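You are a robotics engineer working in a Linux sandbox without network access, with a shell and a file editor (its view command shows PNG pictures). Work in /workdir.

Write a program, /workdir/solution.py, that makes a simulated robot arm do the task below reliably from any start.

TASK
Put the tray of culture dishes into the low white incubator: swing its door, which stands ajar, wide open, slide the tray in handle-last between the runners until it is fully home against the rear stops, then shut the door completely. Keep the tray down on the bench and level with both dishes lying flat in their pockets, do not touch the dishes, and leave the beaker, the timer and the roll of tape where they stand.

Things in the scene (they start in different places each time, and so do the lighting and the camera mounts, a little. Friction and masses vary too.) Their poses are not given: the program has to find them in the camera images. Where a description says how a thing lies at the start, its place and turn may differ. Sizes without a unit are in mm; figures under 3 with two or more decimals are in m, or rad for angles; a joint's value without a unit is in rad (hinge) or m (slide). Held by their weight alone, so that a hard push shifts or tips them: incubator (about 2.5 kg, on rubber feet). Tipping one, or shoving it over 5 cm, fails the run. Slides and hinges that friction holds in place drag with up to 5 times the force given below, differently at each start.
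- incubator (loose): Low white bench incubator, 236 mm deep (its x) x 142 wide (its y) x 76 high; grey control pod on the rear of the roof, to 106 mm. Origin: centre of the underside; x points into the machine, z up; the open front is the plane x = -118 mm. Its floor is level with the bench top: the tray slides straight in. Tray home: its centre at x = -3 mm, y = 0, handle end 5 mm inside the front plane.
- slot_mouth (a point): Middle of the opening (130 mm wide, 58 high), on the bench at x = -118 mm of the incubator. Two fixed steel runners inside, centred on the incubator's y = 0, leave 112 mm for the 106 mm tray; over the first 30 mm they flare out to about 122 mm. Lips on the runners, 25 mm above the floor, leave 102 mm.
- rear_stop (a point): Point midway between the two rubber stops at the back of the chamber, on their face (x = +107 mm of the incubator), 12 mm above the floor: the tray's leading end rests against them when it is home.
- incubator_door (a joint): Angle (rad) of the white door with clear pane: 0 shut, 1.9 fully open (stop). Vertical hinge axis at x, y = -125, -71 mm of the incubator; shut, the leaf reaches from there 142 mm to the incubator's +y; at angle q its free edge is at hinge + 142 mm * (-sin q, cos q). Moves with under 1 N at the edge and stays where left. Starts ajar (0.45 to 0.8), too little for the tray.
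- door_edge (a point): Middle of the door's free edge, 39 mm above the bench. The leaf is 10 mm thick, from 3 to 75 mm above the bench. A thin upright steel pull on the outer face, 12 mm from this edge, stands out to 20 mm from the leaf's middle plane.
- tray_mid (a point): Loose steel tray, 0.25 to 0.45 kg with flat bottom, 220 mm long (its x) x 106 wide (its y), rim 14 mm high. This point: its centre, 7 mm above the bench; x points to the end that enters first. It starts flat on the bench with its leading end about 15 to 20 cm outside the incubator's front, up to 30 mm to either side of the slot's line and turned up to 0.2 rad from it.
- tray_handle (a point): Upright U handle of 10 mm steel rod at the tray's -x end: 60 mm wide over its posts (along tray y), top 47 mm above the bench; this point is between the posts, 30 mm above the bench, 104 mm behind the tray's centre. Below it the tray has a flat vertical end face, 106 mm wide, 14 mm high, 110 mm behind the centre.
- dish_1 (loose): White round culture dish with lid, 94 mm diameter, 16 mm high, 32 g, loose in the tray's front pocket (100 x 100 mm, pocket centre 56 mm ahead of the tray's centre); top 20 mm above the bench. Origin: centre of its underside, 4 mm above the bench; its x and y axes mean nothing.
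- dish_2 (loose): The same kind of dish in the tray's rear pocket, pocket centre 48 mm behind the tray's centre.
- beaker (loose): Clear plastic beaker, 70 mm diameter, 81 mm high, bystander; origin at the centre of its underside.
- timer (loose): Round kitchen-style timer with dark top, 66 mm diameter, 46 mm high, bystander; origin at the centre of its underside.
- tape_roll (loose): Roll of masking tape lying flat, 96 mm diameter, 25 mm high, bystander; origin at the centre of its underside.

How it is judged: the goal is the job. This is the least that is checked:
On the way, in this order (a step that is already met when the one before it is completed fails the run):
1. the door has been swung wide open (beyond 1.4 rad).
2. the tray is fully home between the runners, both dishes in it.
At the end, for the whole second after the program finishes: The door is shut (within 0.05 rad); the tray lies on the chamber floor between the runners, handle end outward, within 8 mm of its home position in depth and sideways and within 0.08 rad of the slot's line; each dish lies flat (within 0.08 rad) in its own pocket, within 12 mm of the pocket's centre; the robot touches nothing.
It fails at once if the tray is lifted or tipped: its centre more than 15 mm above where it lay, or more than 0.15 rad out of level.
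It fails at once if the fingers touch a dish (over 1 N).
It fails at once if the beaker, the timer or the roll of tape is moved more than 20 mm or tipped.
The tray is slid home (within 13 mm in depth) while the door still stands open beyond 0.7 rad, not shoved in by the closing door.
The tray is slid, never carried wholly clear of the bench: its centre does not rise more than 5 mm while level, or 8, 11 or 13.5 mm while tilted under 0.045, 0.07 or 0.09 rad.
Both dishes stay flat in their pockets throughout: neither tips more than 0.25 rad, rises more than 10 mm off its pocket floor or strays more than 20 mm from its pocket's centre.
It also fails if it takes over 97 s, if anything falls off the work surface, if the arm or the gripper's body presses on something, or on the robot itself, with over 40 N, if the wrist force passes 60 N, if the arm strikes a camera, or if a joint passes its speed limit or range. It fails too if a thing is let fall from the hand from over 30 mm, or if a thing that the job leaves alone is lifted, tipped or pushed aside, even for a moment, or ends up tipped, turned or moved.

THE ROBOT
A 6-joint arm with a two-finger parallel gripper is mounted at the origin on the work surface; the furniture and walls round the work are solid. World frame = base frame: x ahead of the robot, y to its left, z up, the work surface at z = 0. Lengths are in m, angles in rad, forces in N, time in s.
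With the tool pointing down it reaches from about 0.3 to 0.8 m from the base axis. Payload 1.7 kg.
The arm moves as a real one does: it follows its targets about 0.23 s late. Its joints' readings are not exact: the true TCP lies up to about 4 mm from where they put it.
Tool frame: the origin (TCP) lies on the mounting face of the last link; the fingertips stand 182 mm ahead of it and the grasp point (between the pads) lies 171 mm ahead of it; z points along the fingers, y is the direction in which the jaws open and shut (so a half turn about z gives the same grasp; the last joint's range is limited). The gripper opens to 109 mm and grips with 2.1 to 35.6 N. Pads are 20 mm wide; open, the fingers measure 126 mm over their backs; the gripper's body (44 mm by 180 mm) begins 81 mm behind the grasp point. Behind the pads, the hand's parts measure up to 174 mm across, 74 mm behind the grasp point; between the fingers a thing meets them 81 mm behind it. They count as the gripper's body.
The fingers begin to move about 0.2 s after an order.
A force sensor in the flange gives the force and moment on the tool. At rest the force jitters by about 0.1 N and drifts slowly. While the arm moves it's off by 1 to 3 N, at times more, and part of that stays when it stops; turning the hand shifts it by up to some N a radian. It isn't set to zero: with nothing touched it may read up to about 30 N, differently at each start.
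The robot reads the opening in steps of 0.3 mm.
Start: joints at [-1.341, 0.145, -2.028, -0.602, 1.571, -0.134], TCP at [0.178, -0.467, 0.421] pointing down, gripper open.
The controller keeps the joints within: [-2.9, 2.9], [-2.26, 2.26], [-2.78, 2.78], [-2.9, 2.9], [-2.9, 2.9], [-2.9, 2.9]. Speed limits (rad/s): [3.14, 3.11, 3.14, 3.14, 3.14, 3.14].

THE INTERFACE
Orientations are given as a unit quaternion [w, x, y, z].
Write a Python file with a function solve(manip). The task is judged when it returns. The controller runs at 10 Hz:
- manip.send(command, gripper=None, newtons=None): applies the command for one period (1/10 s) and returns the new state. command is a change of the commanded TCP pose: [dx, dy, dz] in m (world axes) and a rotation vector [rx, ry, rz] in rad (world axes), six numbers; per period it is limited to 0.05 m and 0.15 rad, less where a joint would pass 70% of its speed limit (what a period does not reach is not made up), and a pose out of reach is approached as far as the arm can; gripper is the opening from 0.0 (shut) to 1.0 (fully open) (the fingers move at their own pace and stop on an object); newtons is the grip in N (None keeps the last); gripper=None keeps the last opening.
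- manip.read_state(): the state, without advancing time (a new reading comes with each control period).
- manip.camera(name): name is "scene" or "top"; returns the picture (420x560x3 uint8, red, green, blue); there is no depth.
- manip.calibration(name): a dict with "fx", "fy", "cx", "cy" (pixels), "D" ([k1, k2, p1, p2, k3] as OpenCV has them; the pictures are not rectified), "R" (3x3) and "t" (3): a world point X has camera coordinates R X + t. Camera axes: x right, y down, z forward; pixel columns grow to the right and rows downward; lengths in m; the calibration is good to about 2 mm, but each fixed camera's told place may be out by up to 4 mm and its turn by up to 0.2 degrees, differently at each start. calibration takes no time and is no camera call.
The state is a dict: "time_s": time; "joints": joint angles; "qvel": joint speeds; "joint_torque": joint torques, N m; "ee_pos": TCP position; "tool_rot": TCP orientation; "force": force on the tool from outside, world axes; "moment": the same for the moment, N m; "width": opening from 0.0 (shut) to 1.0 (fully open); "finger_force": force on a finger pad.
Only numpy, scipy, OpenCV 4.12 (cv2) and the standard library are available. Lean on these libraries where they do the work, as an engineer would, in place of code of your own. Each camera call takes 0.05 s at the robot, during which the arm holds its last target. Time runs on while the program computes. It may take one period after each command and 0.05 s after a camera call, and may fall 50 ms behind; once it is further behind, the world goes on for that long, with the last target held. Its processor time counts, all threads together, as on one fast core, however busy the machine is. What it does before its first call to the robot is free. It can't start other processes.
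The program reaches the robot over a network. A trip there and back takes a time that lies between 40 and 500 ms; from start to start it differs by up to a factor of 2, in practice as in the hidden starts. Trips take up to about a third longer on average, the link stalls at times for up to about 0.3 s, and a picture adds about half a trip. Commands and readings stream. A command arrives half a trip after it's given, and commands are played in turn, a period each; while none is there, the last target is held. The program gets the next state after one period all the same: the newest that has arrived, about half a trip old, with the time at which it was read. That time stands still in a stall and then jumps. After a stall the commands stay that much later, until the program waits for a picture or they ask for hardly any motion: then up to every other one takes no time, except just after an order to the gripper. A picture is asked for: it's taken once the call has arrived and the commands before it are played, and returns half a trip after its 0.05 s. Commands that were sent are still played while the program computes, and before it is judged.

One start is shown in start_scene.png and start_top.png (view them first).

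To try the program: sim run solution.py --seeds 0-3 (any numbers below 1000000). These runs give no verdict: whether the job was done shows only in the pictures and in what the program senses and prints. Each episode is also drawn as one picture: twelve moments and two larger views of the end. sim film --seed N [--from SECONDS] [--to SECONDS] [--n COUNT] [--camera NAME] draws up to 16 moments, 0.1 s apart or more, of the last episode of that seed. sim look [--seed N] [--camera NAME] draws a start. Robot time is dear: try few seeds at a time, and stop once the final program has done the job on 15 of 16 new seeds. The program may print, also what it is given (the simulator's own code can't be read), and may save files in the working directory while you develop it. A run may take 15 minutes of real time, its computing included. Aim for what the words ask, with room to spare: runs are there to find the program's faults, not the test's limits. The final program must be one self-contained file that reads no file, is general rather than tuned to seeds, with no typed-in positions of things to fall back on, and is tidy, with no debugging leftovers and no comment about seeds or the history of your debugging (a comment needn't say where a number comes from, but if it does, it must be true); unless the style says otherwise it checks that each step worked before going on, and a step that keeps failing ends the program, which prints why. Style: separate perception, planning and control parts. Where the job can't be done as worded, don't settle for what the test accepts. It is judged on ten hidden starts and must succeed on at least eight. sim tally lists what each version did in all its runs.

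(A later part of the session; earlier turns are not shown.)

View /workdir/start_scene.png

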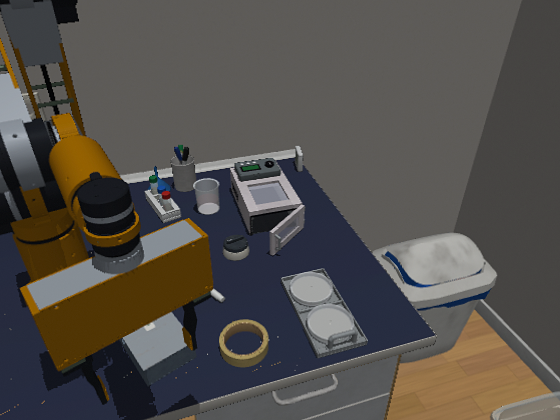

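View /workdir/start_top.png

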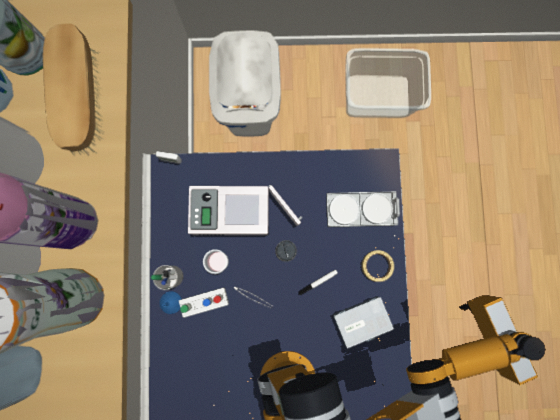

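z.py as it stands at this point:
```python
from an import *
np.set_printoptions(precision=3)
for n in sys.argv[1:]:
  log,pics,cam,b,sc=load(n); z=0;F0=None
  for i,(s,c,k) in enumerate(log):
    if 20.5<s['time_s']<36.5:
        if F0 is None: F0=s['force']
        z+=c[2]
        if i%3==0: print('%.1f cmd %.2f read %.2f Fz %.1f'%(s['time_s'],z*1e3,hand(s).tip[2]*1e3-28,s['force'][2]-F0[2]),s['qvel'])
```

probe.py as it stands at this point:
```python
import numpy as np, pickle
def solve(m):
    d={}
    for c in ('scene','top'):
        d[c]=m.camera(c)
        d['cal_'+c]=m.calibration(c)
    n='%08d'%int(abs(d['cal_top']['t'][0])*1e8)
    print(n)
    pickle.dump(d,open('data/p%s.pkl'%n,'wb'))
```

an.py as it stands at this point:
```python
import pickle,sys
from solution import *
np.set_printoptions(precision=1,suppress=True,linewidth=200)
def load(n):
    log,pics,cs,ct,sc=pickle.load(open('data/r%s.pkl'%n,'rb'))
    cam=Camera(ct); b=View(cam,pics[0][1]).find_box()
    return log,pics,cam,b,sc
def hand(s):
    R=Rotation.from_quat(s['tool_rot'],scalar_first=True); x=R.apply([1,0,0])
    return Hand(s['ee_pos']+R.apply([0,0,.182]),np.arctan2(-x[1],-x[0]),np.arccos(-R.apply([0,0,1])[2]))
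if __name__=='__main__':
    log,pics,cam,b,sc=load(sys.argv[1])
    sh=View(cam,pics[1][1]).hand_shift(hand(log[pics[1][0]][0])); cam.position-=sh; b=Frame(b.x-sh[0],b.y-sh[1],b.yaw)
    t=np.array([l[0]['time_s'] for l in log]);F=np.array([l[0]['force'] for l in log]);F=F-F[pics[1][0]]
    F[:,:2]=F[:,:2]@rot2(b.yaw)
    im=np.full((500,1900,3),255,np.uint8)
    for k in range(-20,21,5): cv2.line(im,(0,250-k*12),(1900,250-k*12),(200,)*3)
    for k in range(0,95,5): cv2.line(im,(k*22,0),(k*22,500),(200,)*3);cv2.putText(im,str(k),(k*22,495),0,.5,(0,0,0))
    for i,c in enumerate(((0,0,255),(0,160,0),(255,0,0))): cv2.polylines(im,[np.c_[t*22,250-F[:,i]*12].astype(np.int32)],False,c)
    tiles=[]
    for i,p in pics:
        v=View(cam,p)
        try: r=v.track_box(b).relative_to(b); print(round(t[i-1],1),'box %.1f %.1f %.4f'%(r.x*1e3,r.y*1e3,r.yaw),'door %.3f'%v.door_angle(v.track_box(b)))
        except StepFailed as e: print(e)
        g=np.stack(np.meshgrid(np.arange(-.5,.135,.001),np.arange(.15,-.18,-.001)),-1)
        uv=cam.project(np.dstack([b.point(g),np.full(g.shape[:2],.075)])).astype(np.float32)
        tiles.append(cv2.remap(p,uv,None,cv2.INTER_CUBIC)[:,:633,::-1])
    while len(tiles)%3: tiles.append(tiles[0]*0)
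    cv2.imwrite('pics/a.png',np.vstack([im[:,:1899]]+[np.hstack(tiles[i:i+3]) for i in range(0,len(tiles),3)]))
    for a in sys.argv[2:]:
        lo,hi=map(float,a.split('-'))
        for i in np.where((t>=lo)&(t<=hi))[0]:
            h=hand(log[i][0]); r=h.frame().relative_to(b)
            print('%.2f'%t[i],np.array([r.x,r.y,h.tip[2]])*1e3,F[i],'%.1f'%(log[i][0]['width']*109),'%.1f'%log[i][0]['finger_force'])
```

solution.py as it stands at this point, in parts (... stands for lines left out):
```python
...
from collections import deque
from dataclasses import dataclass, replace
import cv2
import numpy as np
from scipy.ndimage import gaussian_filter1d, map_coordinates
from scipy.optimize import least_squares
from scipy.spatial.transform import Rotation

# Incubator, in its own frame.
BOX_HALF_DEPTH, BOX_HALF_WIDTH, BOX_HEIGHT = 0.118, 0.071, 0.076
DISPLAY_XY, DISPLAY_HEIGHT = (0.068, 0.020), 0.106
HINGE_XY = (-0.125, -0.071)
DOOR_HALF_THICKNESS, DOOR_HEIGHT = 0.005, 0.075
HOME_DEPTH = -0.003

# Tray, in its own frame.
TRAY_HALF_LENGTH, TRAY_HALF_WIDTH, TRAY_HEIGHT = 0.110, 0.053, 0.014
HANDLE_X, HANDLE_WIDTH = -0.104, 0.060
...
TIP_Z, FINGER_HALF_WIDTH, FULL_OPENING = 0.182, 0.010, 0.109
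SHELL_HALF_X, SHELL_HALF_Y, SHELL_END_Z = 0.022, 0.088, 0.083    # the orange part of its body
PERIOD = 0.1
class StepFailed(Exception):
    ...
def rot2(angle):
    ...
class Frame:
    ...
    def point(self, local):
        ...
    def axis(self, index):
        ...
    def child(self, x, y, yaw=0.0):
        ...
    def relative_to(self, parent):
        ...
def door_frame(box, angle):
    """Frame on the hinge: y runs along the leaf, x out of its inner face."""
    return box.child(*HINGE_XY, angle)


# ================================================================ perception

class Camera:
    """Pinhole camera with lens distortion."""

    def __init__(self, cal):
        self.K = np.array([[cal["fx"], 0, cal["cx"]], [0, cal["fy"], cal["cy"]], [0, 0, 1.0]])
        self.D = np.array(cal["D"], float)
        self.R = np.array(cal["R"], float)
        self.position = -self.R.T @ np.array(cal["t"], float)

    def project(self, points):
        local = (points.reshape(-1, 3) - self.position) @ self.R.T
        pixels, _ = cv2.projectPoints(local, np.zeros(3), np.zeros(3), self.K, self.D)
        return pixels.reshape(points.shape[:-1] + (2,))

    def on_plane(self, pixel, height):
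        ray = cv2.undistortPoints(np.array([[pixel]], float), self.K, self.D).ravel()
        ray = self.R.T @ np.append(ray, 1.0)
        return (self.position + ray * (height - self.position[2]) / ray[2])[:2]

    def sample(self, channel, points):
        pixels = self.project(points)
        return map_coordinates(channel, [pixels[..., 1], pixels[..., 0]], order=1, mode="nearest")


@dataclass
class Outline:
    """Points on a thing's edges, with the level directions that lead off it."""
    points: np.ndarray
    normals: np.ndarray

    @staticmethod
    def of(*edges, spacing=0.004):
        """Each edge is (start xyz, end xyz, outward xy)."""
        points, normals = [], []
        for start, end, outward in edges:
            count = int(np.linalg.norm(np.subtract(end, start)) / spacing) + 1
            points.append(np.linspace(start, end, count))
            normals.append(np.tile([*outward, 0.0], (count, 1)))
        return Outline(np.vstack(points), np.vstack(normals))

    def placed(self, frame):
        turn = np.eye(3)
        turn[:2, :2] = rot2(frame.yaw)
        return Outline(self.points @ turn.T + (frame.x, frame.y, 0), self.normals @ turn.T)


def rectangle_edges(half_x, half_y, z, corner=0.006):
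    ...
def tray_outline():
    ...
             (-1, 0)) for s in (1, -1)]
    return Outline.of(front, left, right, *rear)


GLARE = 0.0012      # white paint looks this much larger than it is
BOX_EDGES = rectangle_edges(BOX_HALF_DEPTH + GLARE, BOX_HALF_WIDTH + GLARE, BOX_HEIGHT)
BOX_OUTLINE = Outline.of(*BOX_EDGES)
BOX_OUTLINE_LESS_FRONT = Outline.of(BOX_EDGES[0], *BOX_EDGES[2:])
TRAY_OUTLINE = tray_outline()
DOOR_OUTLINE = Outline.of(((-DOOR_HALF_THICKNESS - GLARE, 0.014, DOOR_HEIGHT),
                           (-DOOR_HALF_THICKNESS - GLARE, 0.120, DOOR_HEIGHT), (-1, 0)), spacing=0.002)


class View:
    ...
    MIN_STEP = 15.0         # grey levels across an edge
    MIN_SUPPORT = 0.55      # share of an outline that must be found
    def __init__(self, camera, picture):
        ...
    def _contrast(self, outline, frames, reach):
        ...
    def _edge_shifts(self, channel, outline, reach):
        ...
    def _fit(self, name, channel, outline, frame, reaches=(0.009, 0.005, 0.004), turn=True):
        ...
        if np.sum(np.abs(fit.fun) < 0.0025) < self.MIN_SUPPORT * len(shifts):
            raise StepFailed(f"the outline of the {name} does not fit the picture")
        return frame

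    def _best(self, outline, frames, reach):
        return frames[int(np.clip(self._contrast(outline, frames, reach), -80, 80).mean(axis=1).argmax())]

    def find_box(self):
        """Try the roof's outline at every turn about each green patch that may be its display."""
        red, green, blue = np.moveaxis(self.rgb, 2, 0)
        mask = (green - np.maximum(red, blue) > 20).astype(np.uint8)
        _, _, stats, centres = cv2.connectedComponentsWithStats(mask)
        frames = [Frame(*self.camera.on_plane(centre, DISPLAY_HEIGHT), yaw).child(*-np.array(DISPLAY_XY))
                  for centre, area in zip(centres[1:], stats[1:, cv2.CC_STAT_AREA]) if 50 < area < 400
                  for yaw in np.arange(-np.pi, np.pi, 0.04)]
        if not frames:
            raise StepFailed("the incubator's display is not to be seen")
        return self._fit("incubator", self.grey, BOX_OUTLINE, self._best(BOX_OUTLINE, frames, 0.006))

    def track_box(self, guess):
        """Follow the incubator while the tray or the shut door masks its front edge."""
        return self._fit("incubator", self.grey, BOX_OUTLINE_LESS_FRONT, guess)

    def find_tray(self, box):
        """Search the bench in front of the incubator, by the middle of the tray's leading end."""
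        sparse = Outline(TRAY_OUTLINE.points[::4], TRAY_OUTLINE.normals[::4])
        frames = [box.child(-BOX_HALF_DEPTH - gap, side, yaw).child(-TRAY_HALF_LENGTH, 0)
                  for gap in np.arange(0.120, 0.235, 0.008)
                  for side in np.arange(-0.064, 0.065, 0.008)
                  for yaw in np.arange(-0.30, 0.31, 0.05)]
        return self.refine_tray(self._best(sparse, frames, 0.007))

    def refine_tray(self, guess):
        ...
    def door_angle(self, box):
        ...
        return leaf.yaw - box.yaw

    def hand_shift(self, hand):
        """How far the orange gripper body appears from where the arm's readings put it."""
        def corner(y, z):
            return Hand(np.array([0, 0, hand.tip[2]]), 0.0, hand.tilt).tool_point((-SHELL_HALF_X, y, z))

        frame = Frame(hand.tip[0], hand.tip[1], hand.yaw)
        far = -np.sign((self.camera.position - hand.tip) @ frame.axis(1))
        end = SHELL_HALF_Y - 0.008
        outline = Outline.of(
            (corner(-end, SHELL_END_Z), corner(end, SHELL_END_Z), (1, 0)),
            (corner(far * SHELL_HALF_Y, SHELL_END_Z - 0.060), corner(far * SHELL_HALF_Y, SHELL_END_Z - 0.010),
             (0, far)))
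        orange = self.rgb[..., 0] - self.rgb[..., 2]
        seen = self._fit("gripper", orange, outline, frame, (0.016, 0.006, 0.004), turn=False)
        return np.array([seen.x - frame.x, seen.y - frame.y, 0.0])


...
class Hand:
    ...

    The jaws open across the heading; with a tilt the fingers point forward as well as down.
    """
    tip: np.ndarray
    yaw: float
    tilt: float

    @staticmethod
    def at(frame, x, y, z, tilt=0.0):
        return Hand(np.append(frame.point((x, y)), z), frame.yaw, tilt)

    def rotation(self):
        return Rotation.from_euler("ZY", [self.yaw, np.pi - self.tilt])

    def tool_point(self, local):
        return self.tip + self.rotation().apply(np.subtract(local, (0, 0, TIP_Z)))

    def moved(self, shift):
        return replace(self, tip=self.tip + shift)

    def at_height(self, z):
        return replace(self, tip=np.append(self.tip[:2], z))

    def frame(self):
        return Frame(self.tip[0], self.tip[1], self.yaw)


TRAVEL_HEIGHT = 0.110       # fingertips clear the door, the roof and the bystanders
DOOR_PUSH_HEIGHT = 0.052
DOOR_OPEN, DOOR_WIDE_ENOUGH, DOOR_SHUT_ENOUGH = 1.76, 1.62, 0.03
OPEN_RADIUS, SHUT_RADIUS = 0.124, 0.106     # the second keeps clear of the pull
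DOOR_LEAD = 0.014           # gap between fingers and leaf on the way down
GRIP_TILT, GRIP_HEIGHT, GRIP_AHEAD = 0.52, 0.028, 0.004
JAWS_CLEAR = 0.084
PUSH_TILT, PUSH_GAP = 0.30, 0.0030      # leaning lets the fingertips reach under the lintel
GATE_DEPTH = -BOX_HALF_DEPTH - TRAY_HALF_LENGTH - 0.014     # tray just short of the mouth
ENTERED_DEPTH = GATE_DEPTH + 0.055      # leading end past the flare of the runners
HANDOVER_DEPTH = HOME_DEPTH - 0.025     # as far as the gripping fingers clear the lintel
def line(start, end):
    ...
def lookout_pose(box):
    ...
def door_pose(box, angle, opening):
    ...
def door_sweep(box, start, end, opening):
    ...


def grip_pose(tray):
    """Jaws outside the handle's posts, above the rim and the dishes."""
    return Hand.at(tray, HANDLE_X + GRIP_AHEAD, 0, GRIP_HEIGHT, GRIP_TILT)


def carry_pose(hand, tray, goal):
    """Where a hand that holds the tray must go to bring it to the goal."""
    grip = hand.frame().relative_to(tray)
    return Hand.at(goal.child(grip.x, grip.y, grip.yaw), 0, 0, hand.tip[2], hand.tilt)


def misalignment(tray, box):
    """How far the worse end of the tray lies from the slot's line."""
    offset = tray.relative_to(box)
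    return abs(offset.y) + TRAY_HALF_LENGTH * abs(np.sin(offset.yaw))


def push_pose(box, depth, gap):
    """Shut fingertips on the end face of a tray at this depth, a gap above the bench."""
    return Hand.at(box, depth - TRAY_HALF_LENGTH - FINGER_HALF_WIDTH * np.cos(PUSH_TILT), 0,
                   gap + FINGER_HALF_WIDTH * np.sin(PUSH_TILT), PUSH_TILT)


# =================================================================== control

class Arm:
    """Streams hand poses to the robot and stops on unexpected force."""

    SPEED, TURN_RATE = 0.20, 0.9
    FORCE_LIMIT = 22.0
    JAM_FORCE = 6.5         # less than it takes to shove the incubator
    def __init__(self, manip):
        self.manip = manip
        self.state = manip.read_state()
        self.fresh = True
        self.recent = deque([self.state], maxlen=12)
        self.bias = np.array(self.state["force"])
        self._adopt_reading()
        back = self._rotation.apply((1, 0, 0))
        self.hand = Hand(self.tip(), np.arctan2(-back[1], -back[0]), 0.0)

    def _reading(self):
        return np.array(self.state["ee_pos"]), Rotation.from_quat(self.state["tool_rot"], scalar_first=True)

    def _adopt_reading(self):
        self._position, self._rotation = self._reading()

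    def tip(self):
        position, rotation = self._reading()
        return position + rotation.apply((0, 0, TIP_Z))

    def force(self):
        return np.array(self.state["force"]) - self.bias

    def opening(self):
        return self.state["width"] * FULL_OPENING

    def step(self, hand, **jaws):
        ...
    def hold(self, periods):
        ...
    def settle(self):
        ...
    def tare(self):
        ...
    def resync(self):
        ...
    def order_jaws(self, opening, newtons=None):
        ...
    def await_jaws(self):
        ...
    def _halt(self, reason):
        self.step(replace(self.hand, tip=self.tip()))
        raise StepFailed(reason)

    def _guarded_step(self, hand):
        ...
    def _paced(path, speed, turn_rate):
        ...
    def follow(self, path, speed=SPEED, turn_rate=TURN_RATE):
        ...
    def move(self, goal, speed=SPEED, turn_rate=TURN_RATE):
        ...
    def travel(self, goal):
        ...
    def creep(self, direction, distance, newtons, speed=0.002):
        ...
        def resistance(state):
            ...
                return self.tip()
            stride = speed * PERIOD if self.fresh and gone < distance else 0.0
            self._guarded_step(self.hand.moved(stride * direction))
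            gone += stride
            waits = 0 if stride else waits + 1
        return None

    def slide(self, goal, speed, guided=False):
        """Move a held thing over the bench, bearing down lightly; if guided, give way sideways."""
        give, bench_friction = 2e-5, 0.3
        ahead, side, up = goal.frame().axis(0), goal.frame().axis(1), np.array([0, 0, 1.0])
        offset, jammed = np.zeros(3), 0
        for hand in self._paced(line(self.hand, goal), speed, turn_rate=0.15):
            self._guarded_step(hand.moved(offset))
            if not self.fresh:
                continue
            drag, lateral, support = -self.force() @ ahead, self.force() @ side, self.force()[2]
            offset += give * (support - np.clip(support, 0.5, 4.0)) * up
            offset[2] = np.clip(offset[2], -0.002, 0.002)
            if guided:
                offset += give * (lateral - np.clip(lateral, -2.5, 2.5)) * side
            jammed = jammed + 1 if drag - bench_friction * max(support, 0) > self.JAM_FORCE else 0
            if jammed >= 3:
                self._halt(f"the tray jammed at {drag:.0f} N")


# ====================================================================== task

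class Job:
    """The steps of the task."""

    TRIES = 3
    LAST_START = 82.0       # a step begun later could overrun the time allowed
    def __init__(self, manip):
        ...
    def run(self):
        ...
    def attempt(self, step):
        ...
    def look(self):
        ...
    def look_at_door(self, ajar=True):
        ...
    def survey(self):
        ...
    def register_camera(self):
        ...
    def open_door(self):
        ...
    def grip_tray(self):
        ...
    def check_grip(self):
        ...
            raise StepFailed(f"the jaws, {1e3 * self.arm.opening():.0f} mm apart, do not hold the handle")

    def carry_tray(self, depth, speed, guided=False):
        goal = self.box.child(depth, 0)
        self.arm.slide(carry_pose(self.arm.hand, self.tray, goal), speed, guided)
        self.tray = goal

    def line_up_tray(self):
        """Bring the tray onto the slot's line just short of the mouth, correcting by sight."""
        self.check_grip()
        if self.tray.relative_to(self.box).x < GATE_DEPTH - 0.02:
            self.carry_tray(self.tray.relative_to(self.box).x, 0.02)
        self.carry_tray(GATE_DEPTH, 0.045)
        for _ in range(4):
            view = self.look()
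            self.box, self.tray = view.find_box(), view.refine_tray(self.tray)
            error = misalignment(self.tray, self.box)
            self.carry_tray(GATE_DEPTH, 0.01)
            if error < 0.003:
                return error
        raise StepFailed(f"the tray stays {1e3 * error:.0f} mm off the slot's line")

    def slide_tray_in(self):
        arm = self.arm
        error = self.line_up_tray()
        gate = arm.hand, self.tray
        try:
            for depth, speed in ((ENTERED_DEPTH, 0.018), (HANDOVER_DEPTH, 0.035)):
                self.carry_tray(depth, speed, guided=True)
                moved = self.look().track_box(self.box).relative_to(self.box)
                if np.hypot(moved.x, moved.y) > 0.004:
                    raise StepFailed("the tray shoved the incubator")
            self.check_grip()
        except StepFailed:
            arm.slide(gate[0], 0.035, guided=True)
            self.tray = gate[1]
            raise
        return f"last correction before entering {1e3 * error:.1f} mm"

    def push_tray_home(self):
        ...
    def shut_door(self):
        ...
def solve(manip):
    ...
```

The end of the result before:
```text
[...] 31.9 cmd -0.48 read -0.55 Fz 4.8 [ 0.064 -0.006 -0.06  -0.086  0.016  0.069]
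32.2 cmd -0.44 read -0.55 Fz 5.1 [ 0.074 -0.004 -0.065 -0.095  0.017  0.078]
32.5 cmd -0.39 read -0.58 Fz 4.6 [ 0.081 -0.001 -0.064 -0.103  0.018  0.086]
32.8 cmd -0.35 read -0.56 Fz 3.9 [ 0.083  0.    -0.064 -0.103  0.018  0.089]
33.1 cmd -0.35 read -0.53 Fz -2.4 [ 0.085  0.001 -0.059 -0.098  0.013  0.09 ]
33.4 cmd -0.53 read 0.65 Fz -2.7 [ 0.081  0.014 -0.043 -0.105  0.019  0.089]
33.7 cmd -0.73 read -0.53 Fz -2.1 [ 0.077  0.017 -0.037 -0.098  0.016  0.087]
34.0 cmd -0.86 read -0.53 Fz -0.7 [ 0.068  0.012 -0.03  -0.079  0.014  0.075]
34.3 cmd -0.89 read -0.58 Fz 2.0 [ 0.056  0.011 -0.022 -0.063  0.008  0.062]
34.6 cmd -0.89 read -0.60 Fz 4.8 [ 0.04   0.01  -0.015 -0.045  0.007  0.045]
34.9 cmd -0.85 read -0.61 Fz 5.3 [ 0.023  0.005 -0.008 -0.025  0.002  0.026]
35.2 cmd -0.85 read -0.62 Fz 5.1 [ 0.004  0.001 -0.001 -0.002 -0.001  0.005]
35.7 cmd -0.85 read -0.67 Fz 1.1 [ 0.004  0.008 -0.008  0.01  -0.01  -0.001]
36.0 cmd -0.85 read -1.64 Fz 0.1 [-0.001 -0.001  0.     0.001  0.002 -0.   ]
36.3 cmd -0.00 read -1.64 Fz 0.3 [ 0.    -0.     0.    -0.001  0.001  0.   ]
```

```bash
cd /workdir; python3 - <<'E'
s=open('solution.py').read()
def rep(a,b):
    global s
    assert s.count(a)==1,(s.count(a),a)
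    s=s.replace(a,b)
def between(a,b,new):
    global s
    i=s.index(a); j=s.index(b,i); s=s[:i]+new+s[j:]
rep("BOX_OUTLINE_LESS_FRONT = Outline.of(BOX_EDGES[0], *BOX_EDGES[2:])","BOX_SIDES = Outline.of(*BOX_EDGES[2:])")
between("    def find_box","    def find_tray",'''    def _green_patches(self):
        """Places of the green patches that are about the size of the incubator's display."""
        red, green, blue = np.moveaxis(self.rgb, 2, 0)
        mask = (green - np.maximum(red, blue) > 20).astype(np.uint8)
        _, _, stats, centres = cv2.connectedComponentsWithStats(mask)
        places = [self.camera.on_plane(centre, DISPLAY_HEIGHT)
                  for centre, area in zip(centres[1:], stats[1:, cv2.CC_STAT_AREA]) if 50 < area < 400]
        if not places:
            raise StepFailed("the incubator's display is not to be seen")
        return places

    @staticmethod
    def _box_under(display, yaw):
        return Frame(*display, yaw).child(-DISPLAY_XY[0], -DISPLAY_XY[1])

    def find_box(self):
        """Try the roof's outline at every turn about each patch that may be the display."""
        frames = [self._box_under(place, yaw)
                  for place in self._green_patches() for yaw in np.arange(-np.pi, np.pi, 0.04)]
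        return self._fit("incubator", self.grey, BOX_OUTLINE, self._best(BOX_OUTLINE, frames, 0.006))

    def track_box(self, last):
        """Follow the incubator by display and sides while the tray or the door masks its front."""
        display = min(self._green_patches(), key=lambda p: np.linalg.norm(p - last.point(DISPLAY_XY)))
        return self._fit("incubator", self.grey, BOX_SIDES, self._box_under(display, last.yaw))

''')
rep("DOOR_PUSH_HEIGHT = 0.052","DOOR_PUSH_HEIGHT = 0.054")
between("def carry_pose","def misalignment",'''def moved_along(follower, before, after):
    """Where a frame ends up if it is fixed to another that moves from before to after."""
    offset = follower.relative_to(before)
    return after.child(offset.x, offset.y, offset.yaw)


def carry_pose(hand, tray, goal):
    """Where a hand that holds the tray must go to bring it to the goal."""
    return Hand.at(moved_along(hand.frame(), tray, goal), 0, 0, GRIP_HEIGHT, hand.tilt)


''')
rep("FORCE_LIMIT = 22.0","FORCE_LIMIT = 26.0")
between("    def _reading","    def force(",'''    @staticmethod
    def _tool_pose(state):
        return np.array(state["ee_pos"]), Rotation.from_quat(state["tool_rot"], scalar_first=True)

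    def _adopt_reading(self):
        self._position, self._rotation = self._tool_pose(self.state)

    def tip(self, periods_ago=0):
        position, rotation = self._tool_pose(self.recent[-1 - periods_ago])
        return position + rotation.apply((0, 0, TIP_Z))

''')
rep("deque([self.state], maxlen=12)","deque([self.state] * 12, maxlen=12)")
rep('''        self.step(replace(self.hand, tip=self.tip()))
        raise''','''        """Back off to where the hand was just before the contact, and give up the move."""
        retreat = line(self.hand, replace(self.hand, tip=self.tip(periods_ago=4)))
        for u in (0.4, 0.8, 1.0):
            self.step(retreat(u))
        self.settle()
        raise''')
between("    def slide(","            jammed = jammed",'''    def slide(self, goal, speed, guided=False):
        """Move a held thing over the bench; if guided, give way to forces from the side.

        The hand sinks a little whenever it starts to bear the thing's weight, and never rises
        above the goal's height.
        """
        give, bench_friction, deepest = 3e-5, 0.3, 0.003
        ahead, side = goal.frame().axis(0), goal.frame().axis(1)
        height, aside, jammed = self.hand.tip[2], 0.0, 0
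        for hand in self._paced(line(self.hand, goal), speed, turn_rate=0.15):
            self._guarded_step(hand.moved(aside * side).at_height(height))
            if not self.fresh:
                continue
            drag, lateral, support = -self.force() @ ahead, self.force() @ side, self.force()[2]
            height += give * (support - np.clip(support, 1.5, 9.0))
            height = np.clip(height, goal.tip[2] - deepest, goal.tip[2])
            if guided:
                aside += give * (lateral - np.clip(lateral, -2.5, 2.5))
''')
between("        goal = self.box.child(depth, 0)","    def line_up_tray",'''        goal, start = self.box.child(depth, 0), self.arm.hand
        try:
            self.arm.slide(carry_pose(start, self.tray, goal), speed, guided)
        except StepFailed:
            self.tray = moved_along(self.tray, start.frame(), self.arm.hand.frame())
            raise
        self.tray = goal

''')
rep("        gate = arm.hand, self.tray\n","")
rep('''            arm.slide(gate[0], 0.035, guided=True)
            self.tray = gate[1]
''','''            self.carry_tray(GATE_DEPTH, 0.035, guided=True)
''')
rep('''    def slide_tray_in(self):
        arm = self.arm
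''','''    def slide_tray_in(self):
''')
rep("if self.tray.relative_to(self.box).x < GATE_DEPTH - 0.02:\n            self.carry_tray(self.tray.relative_to(self.box).x, 0.02)","self.carry_tray(self.tray.relative_to(self.box).x, 0.02)")
open('solution.py','w').write(s)
E
cat > z.py <<'E'
from an import *
import glob
for f in sorted(glob.glob('data/p*.pkl')):
    d=pickle.load(open(f,'rb')); v=View(Camera(d['cal_top']),d['top']); b=v.find_box(); r=v.track_box(b).relative_to(b)
    print('%.1f %.1f %.4f'%(r.x*1e3,r.y*1e3,r.yaw),len(v._green_patches()))
E
python3 z.py; time (for s in $(seq 100 139); do sim look --seed $s --camera top >/dev/null; done); ls pics | head -60 | tr '\n' ' '
```

```text
-8.1 -0.0 0.0015 1
-7.8 -0.0 -0.0000 1
-8.1 0.0 0.0005 2
-7.6 0.0 0.0004 2
-7.4 0.0 -0.0001 1
-7.3 -0.0 -0.0004 3
-7.5 0.0 -0.0002 2
-7.8 -0.0 -0.0002 1
-7.8 -0.0 0.0014 1
-6.9 0.0 0.0006 2
-7.4 -0.0 0.0004 1
-7.9 -0.0 0.0000 1
-7.8 0.0 -0.0001 2
-7.7 -0.0 -0.0001 1
-7.4 -0.0 0.0008 4
-7.7 -0.0 0.0008 1
a.png an_02885199.png an_03456147.png an_04135344.png b.png film_21_0.png film_22_0.png film_25_1.png film_25_2.png film_25_3.png look_1.png look_10.png look_11.png look_12.png look_13.png look_14.png look_15.png look_16.png look_17.png look_18.png look_19.png look_2.png look_20.png look_21.png look_22.png look_23.png look_24.png look_25.png look_26.png look_27.png look_28.png look_29.png look_3.png look_30.png look_31.png look_32.png look_33.png look_34.png look_35.png look_36.png look_37.png look_38.png look_39.png look_4.png look_40.png look_41.png look_42.png look_43.png look_5.png look_6.png look_7.png look_8.png look_9.png 

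real	1m14.938s
user	0m1.002s
sys	0m0.282s
```

```bash
cd /workdir; sed -i 's/DISPLAY_XY, DISPLAY_HEIGHT = (0.068, 0.020)/DISPLAY_XY, DISPLAY_HEIGHT = (0.0603, 0.020)/' solution.py
cat > z.py <<'E'
from an import *
import glob
d=pickle.load(open('data/p03768673.pkl','rb')); cam=Camera(d['cal_top']);T=[]
for i in range(4,44):
    im=cv2.imread('pics/look_%d.png'%i); v=View(cam,im[...,::-1])
    try:
        b=v.find_box();t=v.find_tray(b);q=v.door_angle(b);r=t.child(.11,0).relative_to(b);k=v.track_box(b).relative_to(b)
        dy=Frame(*min(v._green_patches(),key=lambda p:np.linalg.norm(p-b.point(DISPLAY_XY))),0).relative_to(b).y
        print(i,im.shape[:2],'gap %.0f side %.0f yaw %.2f q %.2f track %.1f dy %.1f'%(-r.x*1e3-118,r.y*1e3,r.yaw,q,k.x*1e3,dy*1e3))
        for o,f in((BOX_OUTLINE,b),(TRAY_OUTLINE,t),(DOOR_OUTLINE,door_frame(b,q))):
            for u in cam.project(o.placed(f).points).round().astype(int): im[u[1],u[0]]=(0,0,255)
    except StepFailed as e: print(i,e)
    T.append(im[140:290,140:440])
cv2.imwrite('pics/a.png',np.vstack([np.hstack(T[i:i+5]) for i in range(0,40,5)]))
E
python3 z.py
```

View /workdir/pics/a.png

```text
4 (420, 560) gap 171 side 26 yaw 0.08 q 0.80 track -0.8 dy 22.5
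5 (420, 560) gap 159 side 42 yaw 0.19 q 0.56 track -1.7 dy 21.6
6 (420, 560) gap 179 side 43 yaw 0.20 q 0.69 track 0.4 dy 24.0
7 (420, 560) gap 188 side -3 yaw 0.08 q 0.75 track -0.9 dy 22.1
8 (420, 560) gap 173 side 21 yaw 0.07 q 0.58 track 0.9 dy 23.1
9 (420, 560) gap 185 side 26 yaw 0.05 q 0.58 track 0.0 dy 23.1
10 (420, 560) gap 191 side -19 yaw -0.07 q 0.79 track -0.2 dy 20.7
11 (420, 560) gap 193 side -19 yaw -0.13 q 0.62 track -2.7 dy 21.8
12 (420, 560) gap 193 side -4 yaw -0.02 q 0.53 track 0.1 dy 22.8
13 (420, 560) gap 190 side -17 yaw 0.02 q 0.66 track 0.5 dy 21.8
14 (420, 560) gap 164 side -43 yaw -0.16 q 0.54 track -1.2 dy 22.6
15 the incubator is not to be seen where it should be
16 (420, 560) gap 176 side 11 yaw -0.08 q 0.48 track -0.8 dy 21.5
17 (420, 560) gap 157 side -22 yaw -0.18 q 0.61 track -1.7 dy 22.6
18 (420, 560) gap 173 side 13 yaw 0.16 q 0.65 track -0.2 dy 22.6
19 (420, 560) gap 191 side -5 yaw -0.11 q 0.46 track -0.6 dy 22.0
20 (420, 560) gap 176 side -20 yaw -0.07 q 0.63 track -0.3 dy 22.5
21 (420, 560) gap 183 side -4 yaw -0.12 q 0.63 track -4.3 dy 22.9
22 (420, 560) gap 190 side 6 yaw -0.02 q 0.64 track -2.0 dy 22.1
23 (420, 560) gap 190 side 7 yaw 0.02 q 0.72 track -0.7 dy 22.2
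24 (420, 560) gap 175 side 23 yaw 0.19 q 0.65 track -0.7 dy 23.0
25 the door is not to be seen where it should be
26 (420, 560) gap 179 side 34 yaw 0.16 q 0.74 track -0.3 dy 22.6
27 (420, 560) gap 165 side 38 yaw 0.13 q 0.52 track -0.3 dy 23.2
28 (420, 560) gap 161 side -21 yaw -0.02 q 0.68 track -0.1 dy 22.4
29 (420, 560) gap 167 side 7 yaw -0.07 q 0.48 track -0.9 dy 23.7
30 (420, 560) gap 192 side 20 yaw 0.01 q 0.49 track 0.3 dy 23.2
31 (420, 560) gap 177 side 16 yaw -0.10 q 0.56 track 0.2 dy 23.7
32 (420, 560) gap 176 side 24 yaw 0.02 q 0.48 track -0.3 dy 23.1
33 the door is not to be seen where it should be
34 (420, 560) gap 176 side -21 yaw 0.08 q 0.71 track -1.4 dy 23.3
35 (420, 560) gap 155 side 28 yaw 0.06 q 0.48 track 0.5 dy 23.2
36 (420, 560) gap 172 side 21 yaw 0.19 q 0.73 track -0.9 dy 22.2
37 (420, 560) gap 183 side 22 yaw 0.03 q 0.66 track -0.9 dy 23.4
38 (420, 560) gap 171 side 2 yaw -0.12 q 0.55 track -0.4 dy 22.4
39 (420, 560) gap 183 side 38 yaw 0.15 q 0.53 track -0.7 dy 22.1
40 (420, 560) gap 174 side 10 yaw -0.13 q 0.74 track -2.1 dy 23.7
41 (420, 560) gap 181 side -15 yaw -0.17 q 0.61 track 0.3 dy 23.1
42 (420, 560) gap 174 side -10 yaw -0.17 q 0.76 track -0.7 dy 21.3
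43 (420, 560) gap 189 side 29 yaw 0.13 q 0.78 track -0.3 dy 22.1
```

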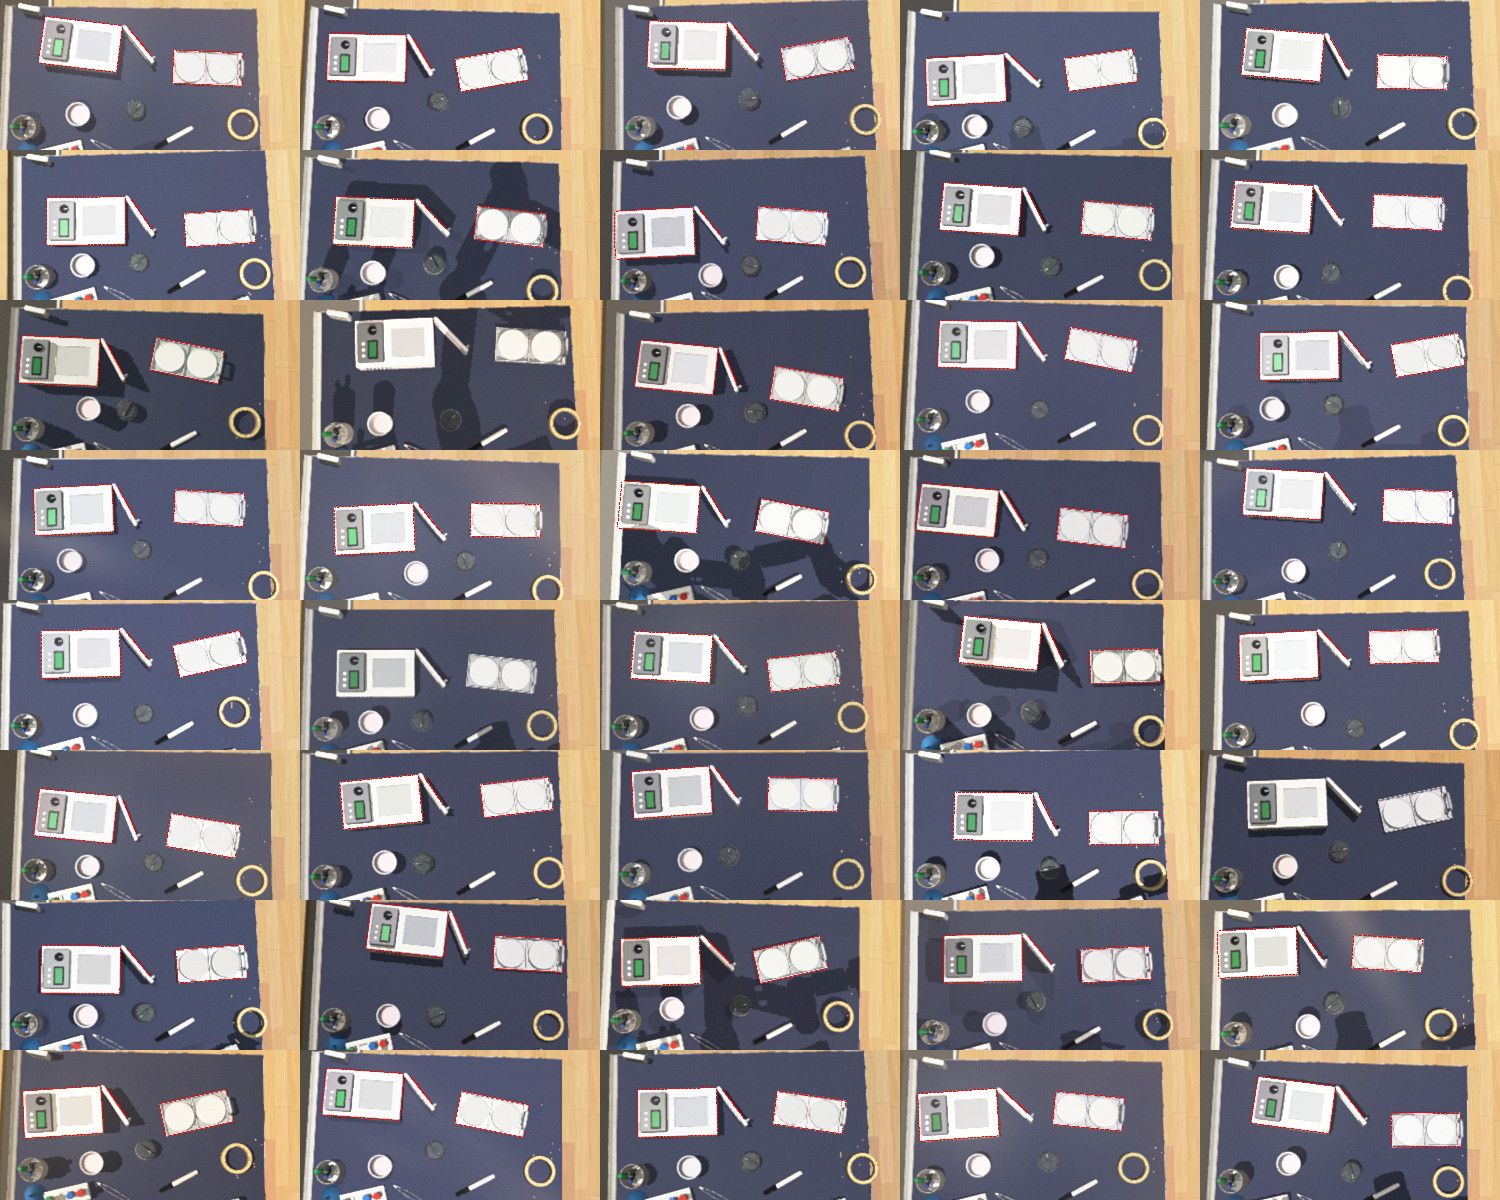

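```bash
cd /workdir; sed -i "s#data/p%s#data/h%s#" probe.py; sim run probe.py --seeds 106,107,110,111,117,121,123,129,132,135 | grep -E "^seed|^    [0-9]" | paste - - | awk '{print $1,$2,$NF}'
cat > z.py <<'E'
from an import *
import glob
T=[]
for f in sorted(glob.glob('data/h*.pkl')):
    d=pickle.load(open(f,'rb')); cam=Camera(d['cal_top']); v=View(cam,d['top'])
    b=v._best(BOX_OUTLINE,[v._box_under(p,y) for p in v._green_patches() for y in np.arange(1,2,.02)],.006); os=[]
    try:
        b=v.find_box();os.append((BOX_OUTLINE,b));t=v.find_tray(b);os.append((TRAY_OUTLINE,t));q=v.door_angle(b);os.append((DOOR_OUTLINE,door_frame(b,q)));r=t.child(.11,0).relative_to(b);k=v.track_box(b).relative_to(b)
        dy=Frame(*min(v._green_patches(),key=lambda p:np.linalg.norm(p-b.point(DISPLAY_XY))),0).relative_to(b).y
        print(f,'gap %.0f side %.0f yaw %.2f q %.2f track %.1f dy %.1f'%(-r.x*1e3-118,r.y*1e3,r.yaw,q,k.x*1e3,dy*1e3),'cam z %.3f'%cam.position[2])
    except StepFailed as e: print(f,e)
    u0=np.round(cam.project(np.append(b.point((.15,0)),.07)[None])[0]).astype(int)-(0,42);k=4
    im=cv2.resize(d['top'][u0[1]:u0[1]+84,u0[0]:u0[0]+235,::-1],None,fx=k,fy=k,interpolation=cv2.INTER_NEAREST)
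    for o,fr in os:
        for u in ((cam.project(o.placed(fr).points)-u0+.5)*k).astype(int)[::2]: cv2.circle(im,tuple(map(int,u)),1,(0,0,255),-1)
    cv2.putText(im,f,(500,20),0,.6,(255,255,255)); T.append(im)
cv2.imwrite('pics/a.png',np.vstack([np.hstack(T[i:i+2]) for i in range(0,10,2)]))
E
python3 z.py; cp z.py hard.py
```

View /workdir/pics/a.png

```text
seed 106: 00711131
seed 107: 03970952
seed 110: 00625400
seed 111: 05095393
seed 117: 02831027
seed 121: 00448919
seed 123: 01508025
seed 129: 00524291
seed 132: 00988490
seed 135: 01295064
data/h00448919.pkl gap 169 side -17 yaw -0.11 q 0.66 track 0.3 dy 22.3 cam z 1.393
data/h00524291.pkl gap 171 side 43 yaw 0.17 q 0.73 track 0.7 dy 22.3 cam z 1.362
data/h00625400.pkl gap 167 side -44 yaw -0.16 q 0.52 track -0.4 dy 22.8 cam z 1.373
data/h00711131.pkl gap 191 side -21 yaw -0.08 q 0.78 track -0.3 dy 21.6 cam z 1.359
data/h00988490.pkl gap 177 side 22 yaw 0.19 q 0.73 track 0.4 dy 21.8 cam z 1.381
data/h01295064.pkl gap 191 side 40 yaw 0.15 q 0.53 track 0.5 dy 22.2 cam z 1.394
data/h01508025.pkl gap 168 side 39 yaw 0.13 q 0.52 track 0.4 dy 23.4 cam z 1.375
data/h02831027.pkl gap 186 side -3 yaw -0.12 q 0.63 track 0.2 dy 23.0 cam z 1.391
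data/h03970952.pkl gap 195 side -21 yaw -0.13 q 0.63 track -0.7 dy 22.8 cam z 1.374
data/h05095393.pkl the outline of the incubator does not fit the picture
```

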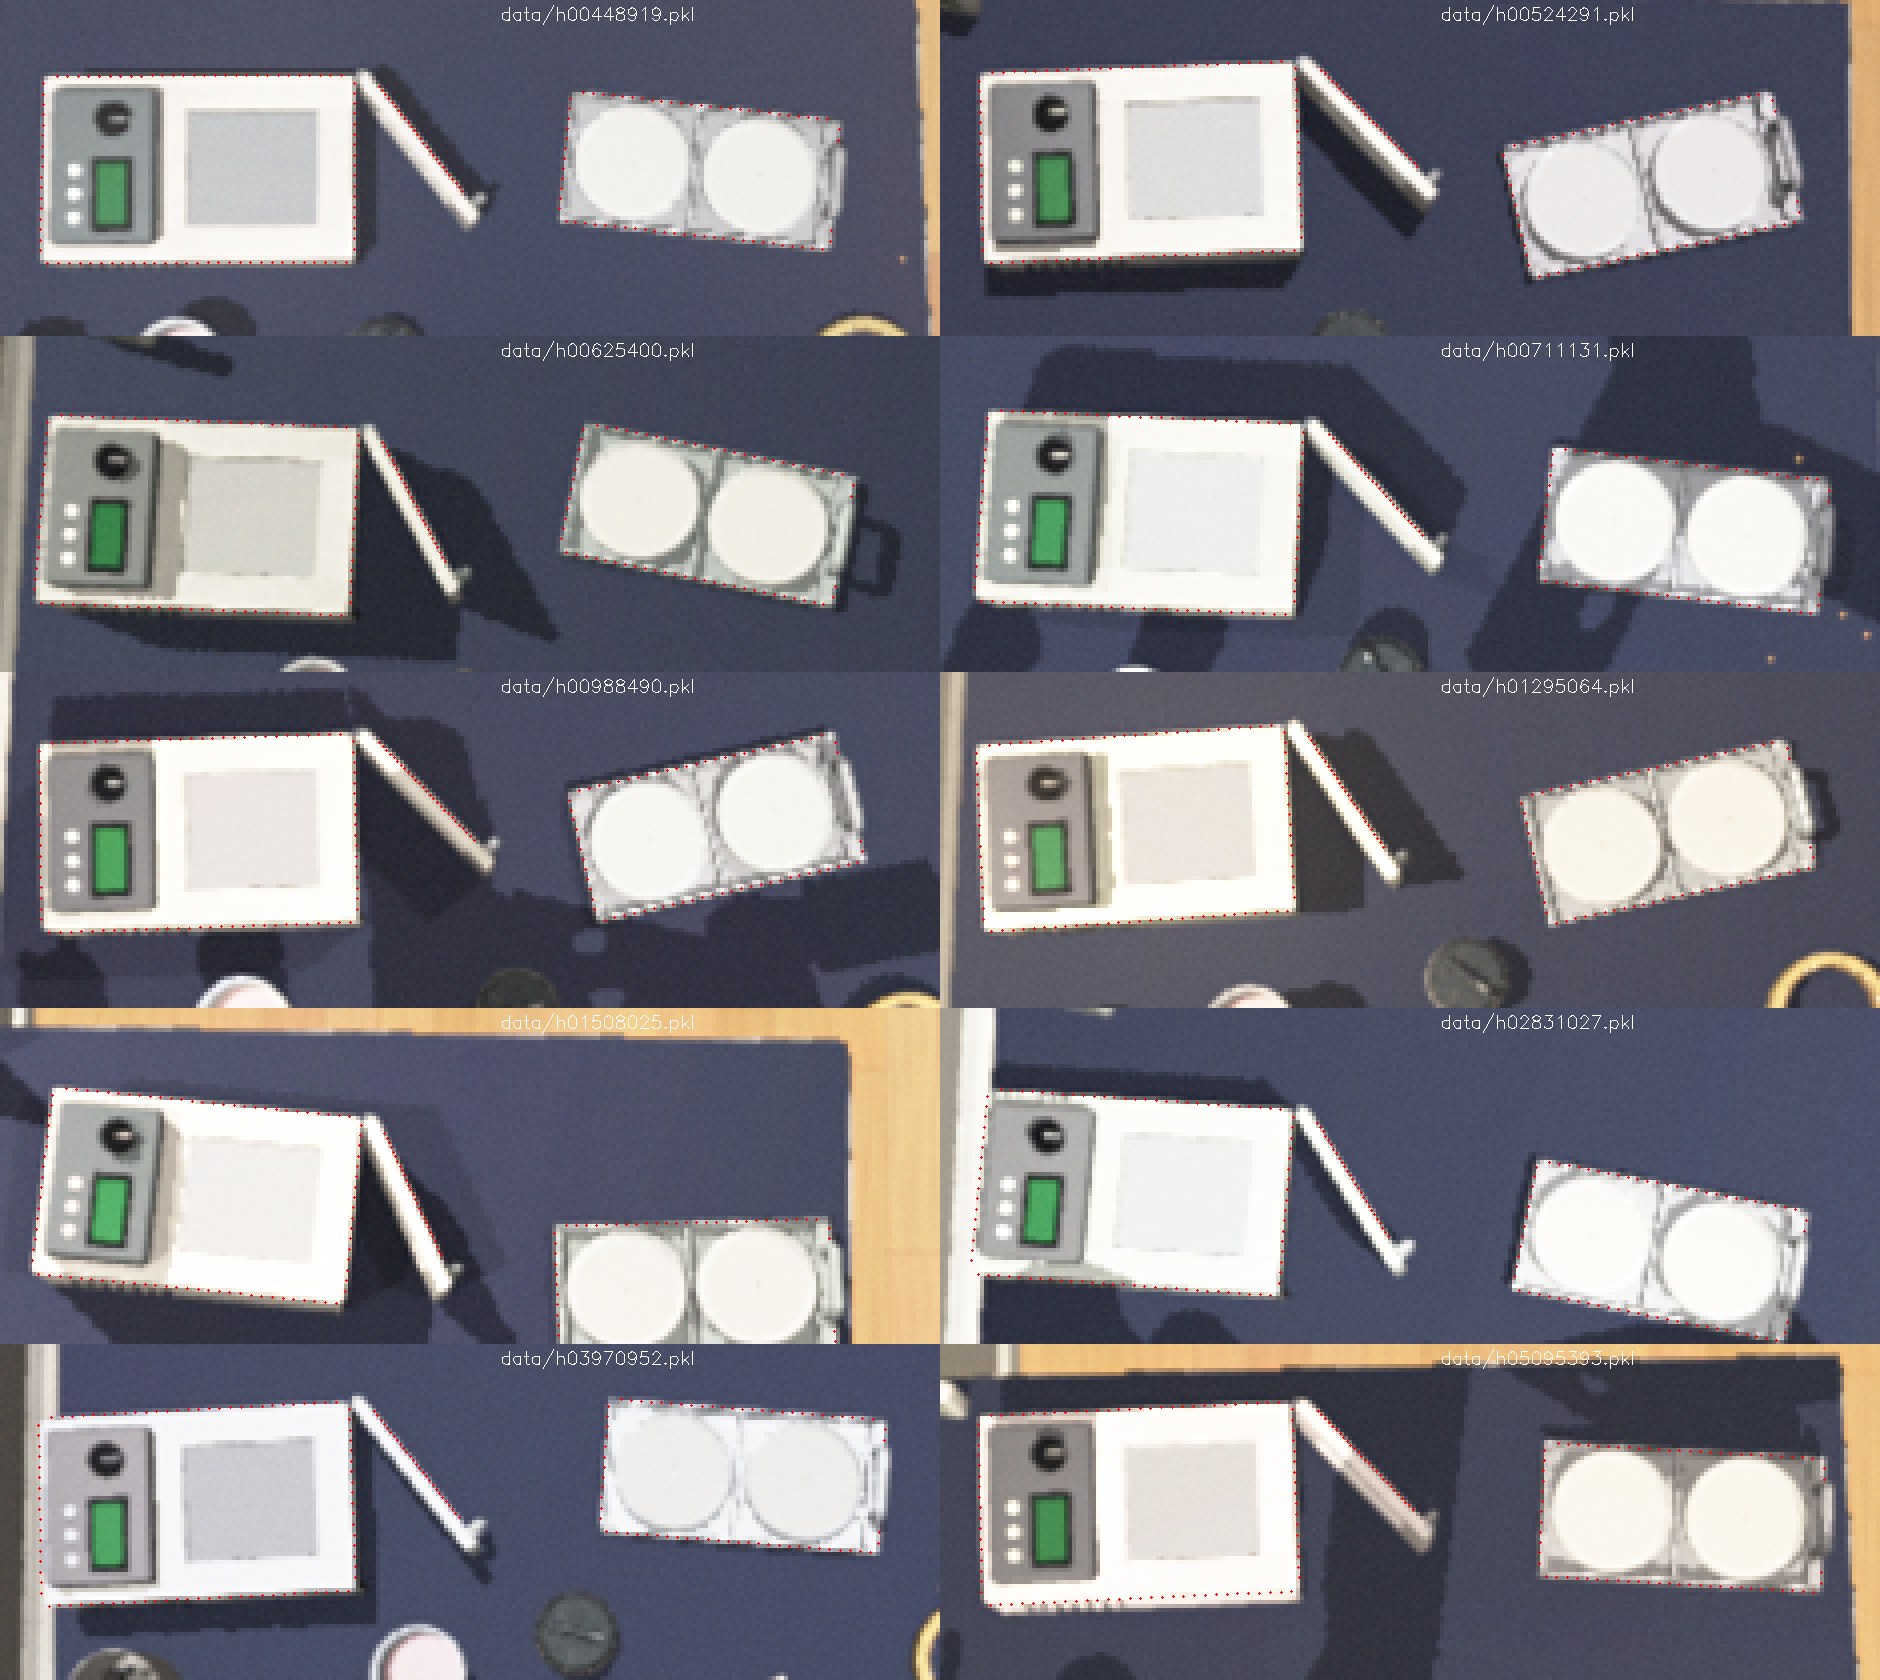

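```bash
cd /workdir; python3 - <<'E'
s=open('solution.py').read()
def rep(a,b):
    global s
    assert s.count(a)==1,(s.count(a),a)
    s=s.replace(a,b)
def between(a,b,new):
    global s
    i=s.index(a); j=s.index(b,i); s=s[:i]+new+s[j:]
rep("(0.0603, 0.020)","(0.0603, 0.0225)")
rep("BOX_SIDES = Outline.of(*BOX_EDGES[2:])\n","")
between("    def find_box","    def find_tray",'''    def _far_side(self, frame):
        """Sign, along the frame's y, of the side that faces away from the camera."""
        return -np.sign((self.camera.position - (frame.x, frame.y, 0)) @ frame.axis(1))

    def _far_roof_edge(self, box):
        """The near edge is of no use: a lit wall below it looks like more roof."""
        return BOX_EDGES[2 if self._far_side(box) > 0 else 3]

    def find_box(self):
        """Try the roof's outline at every turn about each patch that may be the display."""
        frames = [self._box_under(place, yaw)
                  for place in self._green_patches() for yaw in np.arange(-np.pi, np.pi, 0.04)]
        guess = self._best(BOX_OUTLINE, frames, 0.006)
        return self._fit("incubator", self.grey, Outline.of(*BOX_EDGES[:2], self._far_roof_edge(guess)), guess)

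    def track_box(self, last):
        """Follow the incubator by display and side while the tray or the door masks its front."""
        display = min(self._green_patches(), key=lambda p: np.linalg.norm(p - last.point(DISPLAY_XY)))
        guess = self._box_under(display, last.yaw)
        return self._fit("incubator", self.grey, Outline.of(self._far_roof_edge(guess)), guess)

''')
rep("far = -np.sign((self.camera.position - hand.tip) @ frame.axis(1))","far = self._far_side(frame)")
rep("frame = Frame(hand.tip[0], hand.tip[1], hand.yaw)","frame = hand.frame()")
open('solution.py','w').write(s)
E
sed -i 's#data/h\*#data/[hp]*#' hard.py; python3 hard.py; cat solution.py wrap.py > dev.py && sim run dev.py --seeds 111,106,110,132
```

```text
data/h00448919.pkl gap 169 side -17 yaw -0.11 q 0.66 track 0.3 dy 22.3 cam z 1.393
data/h00524291.pkl gap 171 side 42 yaw 0.17 q 0.74 track 0.7 dy 22.0 cam z 1.362
data/h00625400.pkl gap 167 side -45 yaw -0.16 q 0.53 track -0.4 dy 22.1 cam z 1.373
data/h00711131.pkl gap 191 side -19 yaw -0.08 q 0.79 track -0.3 dy 21.8 cam z 1.359
data/h00988490.pkl gap 177 side 23 yaw 0.19 q 0.73 track 0.5 dy 22.1 cam z 1.381
data/h01295064.pkl gap 191 side 40 yaw 0.15 q 0.53 track 0.5 dy 22.4 cam z 1.394
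data/h01508025.pkl gap 168 side 39 yaw 0.12 q 0.51 track 0.5 dy 23.6 cam z 1.375
data/h02831027.pkl gap 186 side -2 yaw -0.13 q 0.63 track 0.2 dy 22.8 cam z 1.391
data/h03970952.pkl gap 195 side -21 yaw -0.13 q 0.62 track -0.7 dy 22.3 cam z 1.374
data/h05095393.pkl gap 193 side 8 yaw -0.10 q 0.71 track 0.1 dy 22.8 cam z 1.356
data/p00689996.pkl gap 175 side 18 yaw 0.08 q 0.80 track -0.4 dy 22.5 cam z 1.386
data/p00739198.pkl gap 190 side 28 yaw 0.16 q 0.57 track -0.1 dy 22.7 cam z 1.389
data/p01128272.pkl gap 167 side -18 yaw 0.12 q 0.56 track -0.4 dy 22.6 cam z 1.356
data/p01959839.pkl gap 191 side 7 yaw -0.03 q 0.63 track 0.1 dy 22.2 cam z 1.389
data/p02445618.pkl gap 165 side -6 yaw 0.18 q 0.50 track 0.3 dy 22.4 cam z 1.357
data/p02885199.pkl gap 181 side 21 yaw 0.02 q 0.56 track 0.4 dy 22.4 cam z 1.359
data/p03128805.pkl gap 184 side -20 yaw -0.16 q 0.76 track 0.2 dy 22.3 cam z 1.376
data/p03292030.pkl gap 183 side 34 yaw 0.15 q 0.65 track -0.1 dy 22.2 cam z 1.357
data/p03327269.pkl gap 184 side -26 yaw -0.18 q 0.47 track -0.1 dy 23.4 cam z 1.386
data/p03456147.pkl gap 182 side 10 yaw 0.09 q 0.48 track 0.8 dy 22.4 cam z 1.381
data/p03728229.pkl gap 166 side 1 yaw -0.19 q 0.71 track 0.3 dy 22.3 cam z 1.382
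data/p03732136.pkl gap 192 side 12 yaw -0.02 q 0.65 track -0.2 dy 22.7 cam z 1.355
data/p03768673.pkl gap 164 side 8 yaw 0.02 q 0.74 track -0.0 dy 22.5 cam z 1.362
data/p04135344.pkl gap 171 side -29 yaw -0.09 q 0.66 track 0.1 dy 22.1 cam z 1.386
data/p04244835.pkl gap 177 side 15 yaw -0.01 q 0.68 track 0.3 dy 22.6 cam z 1.356
data/p04254547.pkl gap 165 side 25 yaw 0.17 q 0.48 track 0.0 dy 21.9 cam z 1.364
seed 111: ran (70.35 s, 0.62 s of it while the program computed)
  peaks (forces smoothed over 0.04 s; joint_speed as a share of its limit): {'wrist_N': 13.93, 'joint_speed': 0.33}
  printed:
      0.3 s  survey: door at 0.72 rad, tray 31 mm off line
      5.3 s  register camera: camera and arm differed by -1.3, -5.2 mm
     15.4 s  open door: door at 1.74 rad
     21.1 s  grip tray: jaws 59.6 mm apart
     40.7 s  slide tray in: last correction before entering 2.2 mm
     53.0 s  push tray home: met the stops +1.0 mm from where they were expected
     68.6 s  shut door: door at -0.001 rad
    log 05095393
seed 106: ran (69.15 s, 0.55 s of it while the program computed)
  peaks (forces smoothed over 0.04 s; joint_speed as a share of its limit): {'wrist_N': 17.28, 'joint_speed': 0.32}
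  printed:
      0.3 s  survey: door at 0.78 rad, tray 19 mm off line
      5.0 s  register camera: camera and arm differed by 0.7, -4.9 mm
     15.0 s  open door: door at 1.73 rad
     20.8 s  grip tray: jaws 59.6 mm apart
     39.3 s  slide tray in: last correction before entering 0.7 mm
     51.2 s  push tray home: met the stops +0.4 mm from where they were expected
     53.4 s  shut door failed: the door is not to be seen where it should be
     67.5 s  shut door: door at -0.001 rad
    log 00711131
seed 110: ran (67.12 s, 0.19 s of it while the program computed)
  peaks (forces smoothed over 0.04 s; joint_speed as a share of its limit): {'wrist_N': 16.91, 'joint_speed': 0.32}
  printed:
      0.3 s  survey: door at 0.54 rad, tray 45 mm off line
      5.3 s  register camera: camera and arm differed by -2.5, -2.9 mm
     15.9 s  open door: door at 1.72 rad
     21.7 s  grip tray: jaws 59.6 mm apart
     37.9 s  slide tray in: last correction before entering 1.1 mm
     50.0 s  push tray home: met the stops +0.6 mm from where they were expected
     65.4 s  shut door: door at 0.027 rad
    log 00625400
seed 132: ran (66.32 s, 0.22 s of it while the program computed)
  peaks (forces smoothed over 0.04 s; joint_speed as a share of its limit): {'wrist_N': 17.21, 'joint_speed': 0.32}
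  printed:
      0.3 s  survey: door at 0.73 rad, tray 23 mm off line
      5.3 s  register camera: camera and arm differed by 6.0, -5.5 mm
     15.0 s  open door: door at 1.73 rad
     20.7 s  grip tray: jaws 59.6 mm apart
     37.4 s  slide tray in: last correction before entering 2.9 mm
     49.4 s  push tray home: met the stops +0.4 mm from where they were expected
     64.6 s  shut door: door at 0.013 rad
    log 00988490
seed 106 drawn, picture: /workdir/pics/film_39_106.png
seed 110 drawn, picture: /workdir/pics/film_39_110.png
seed 111 drawn, picture: /workdir/pics/film_39_111.png
seed 132 drawn, picture: /workdir/pics/film_39_132.png
4 run
```

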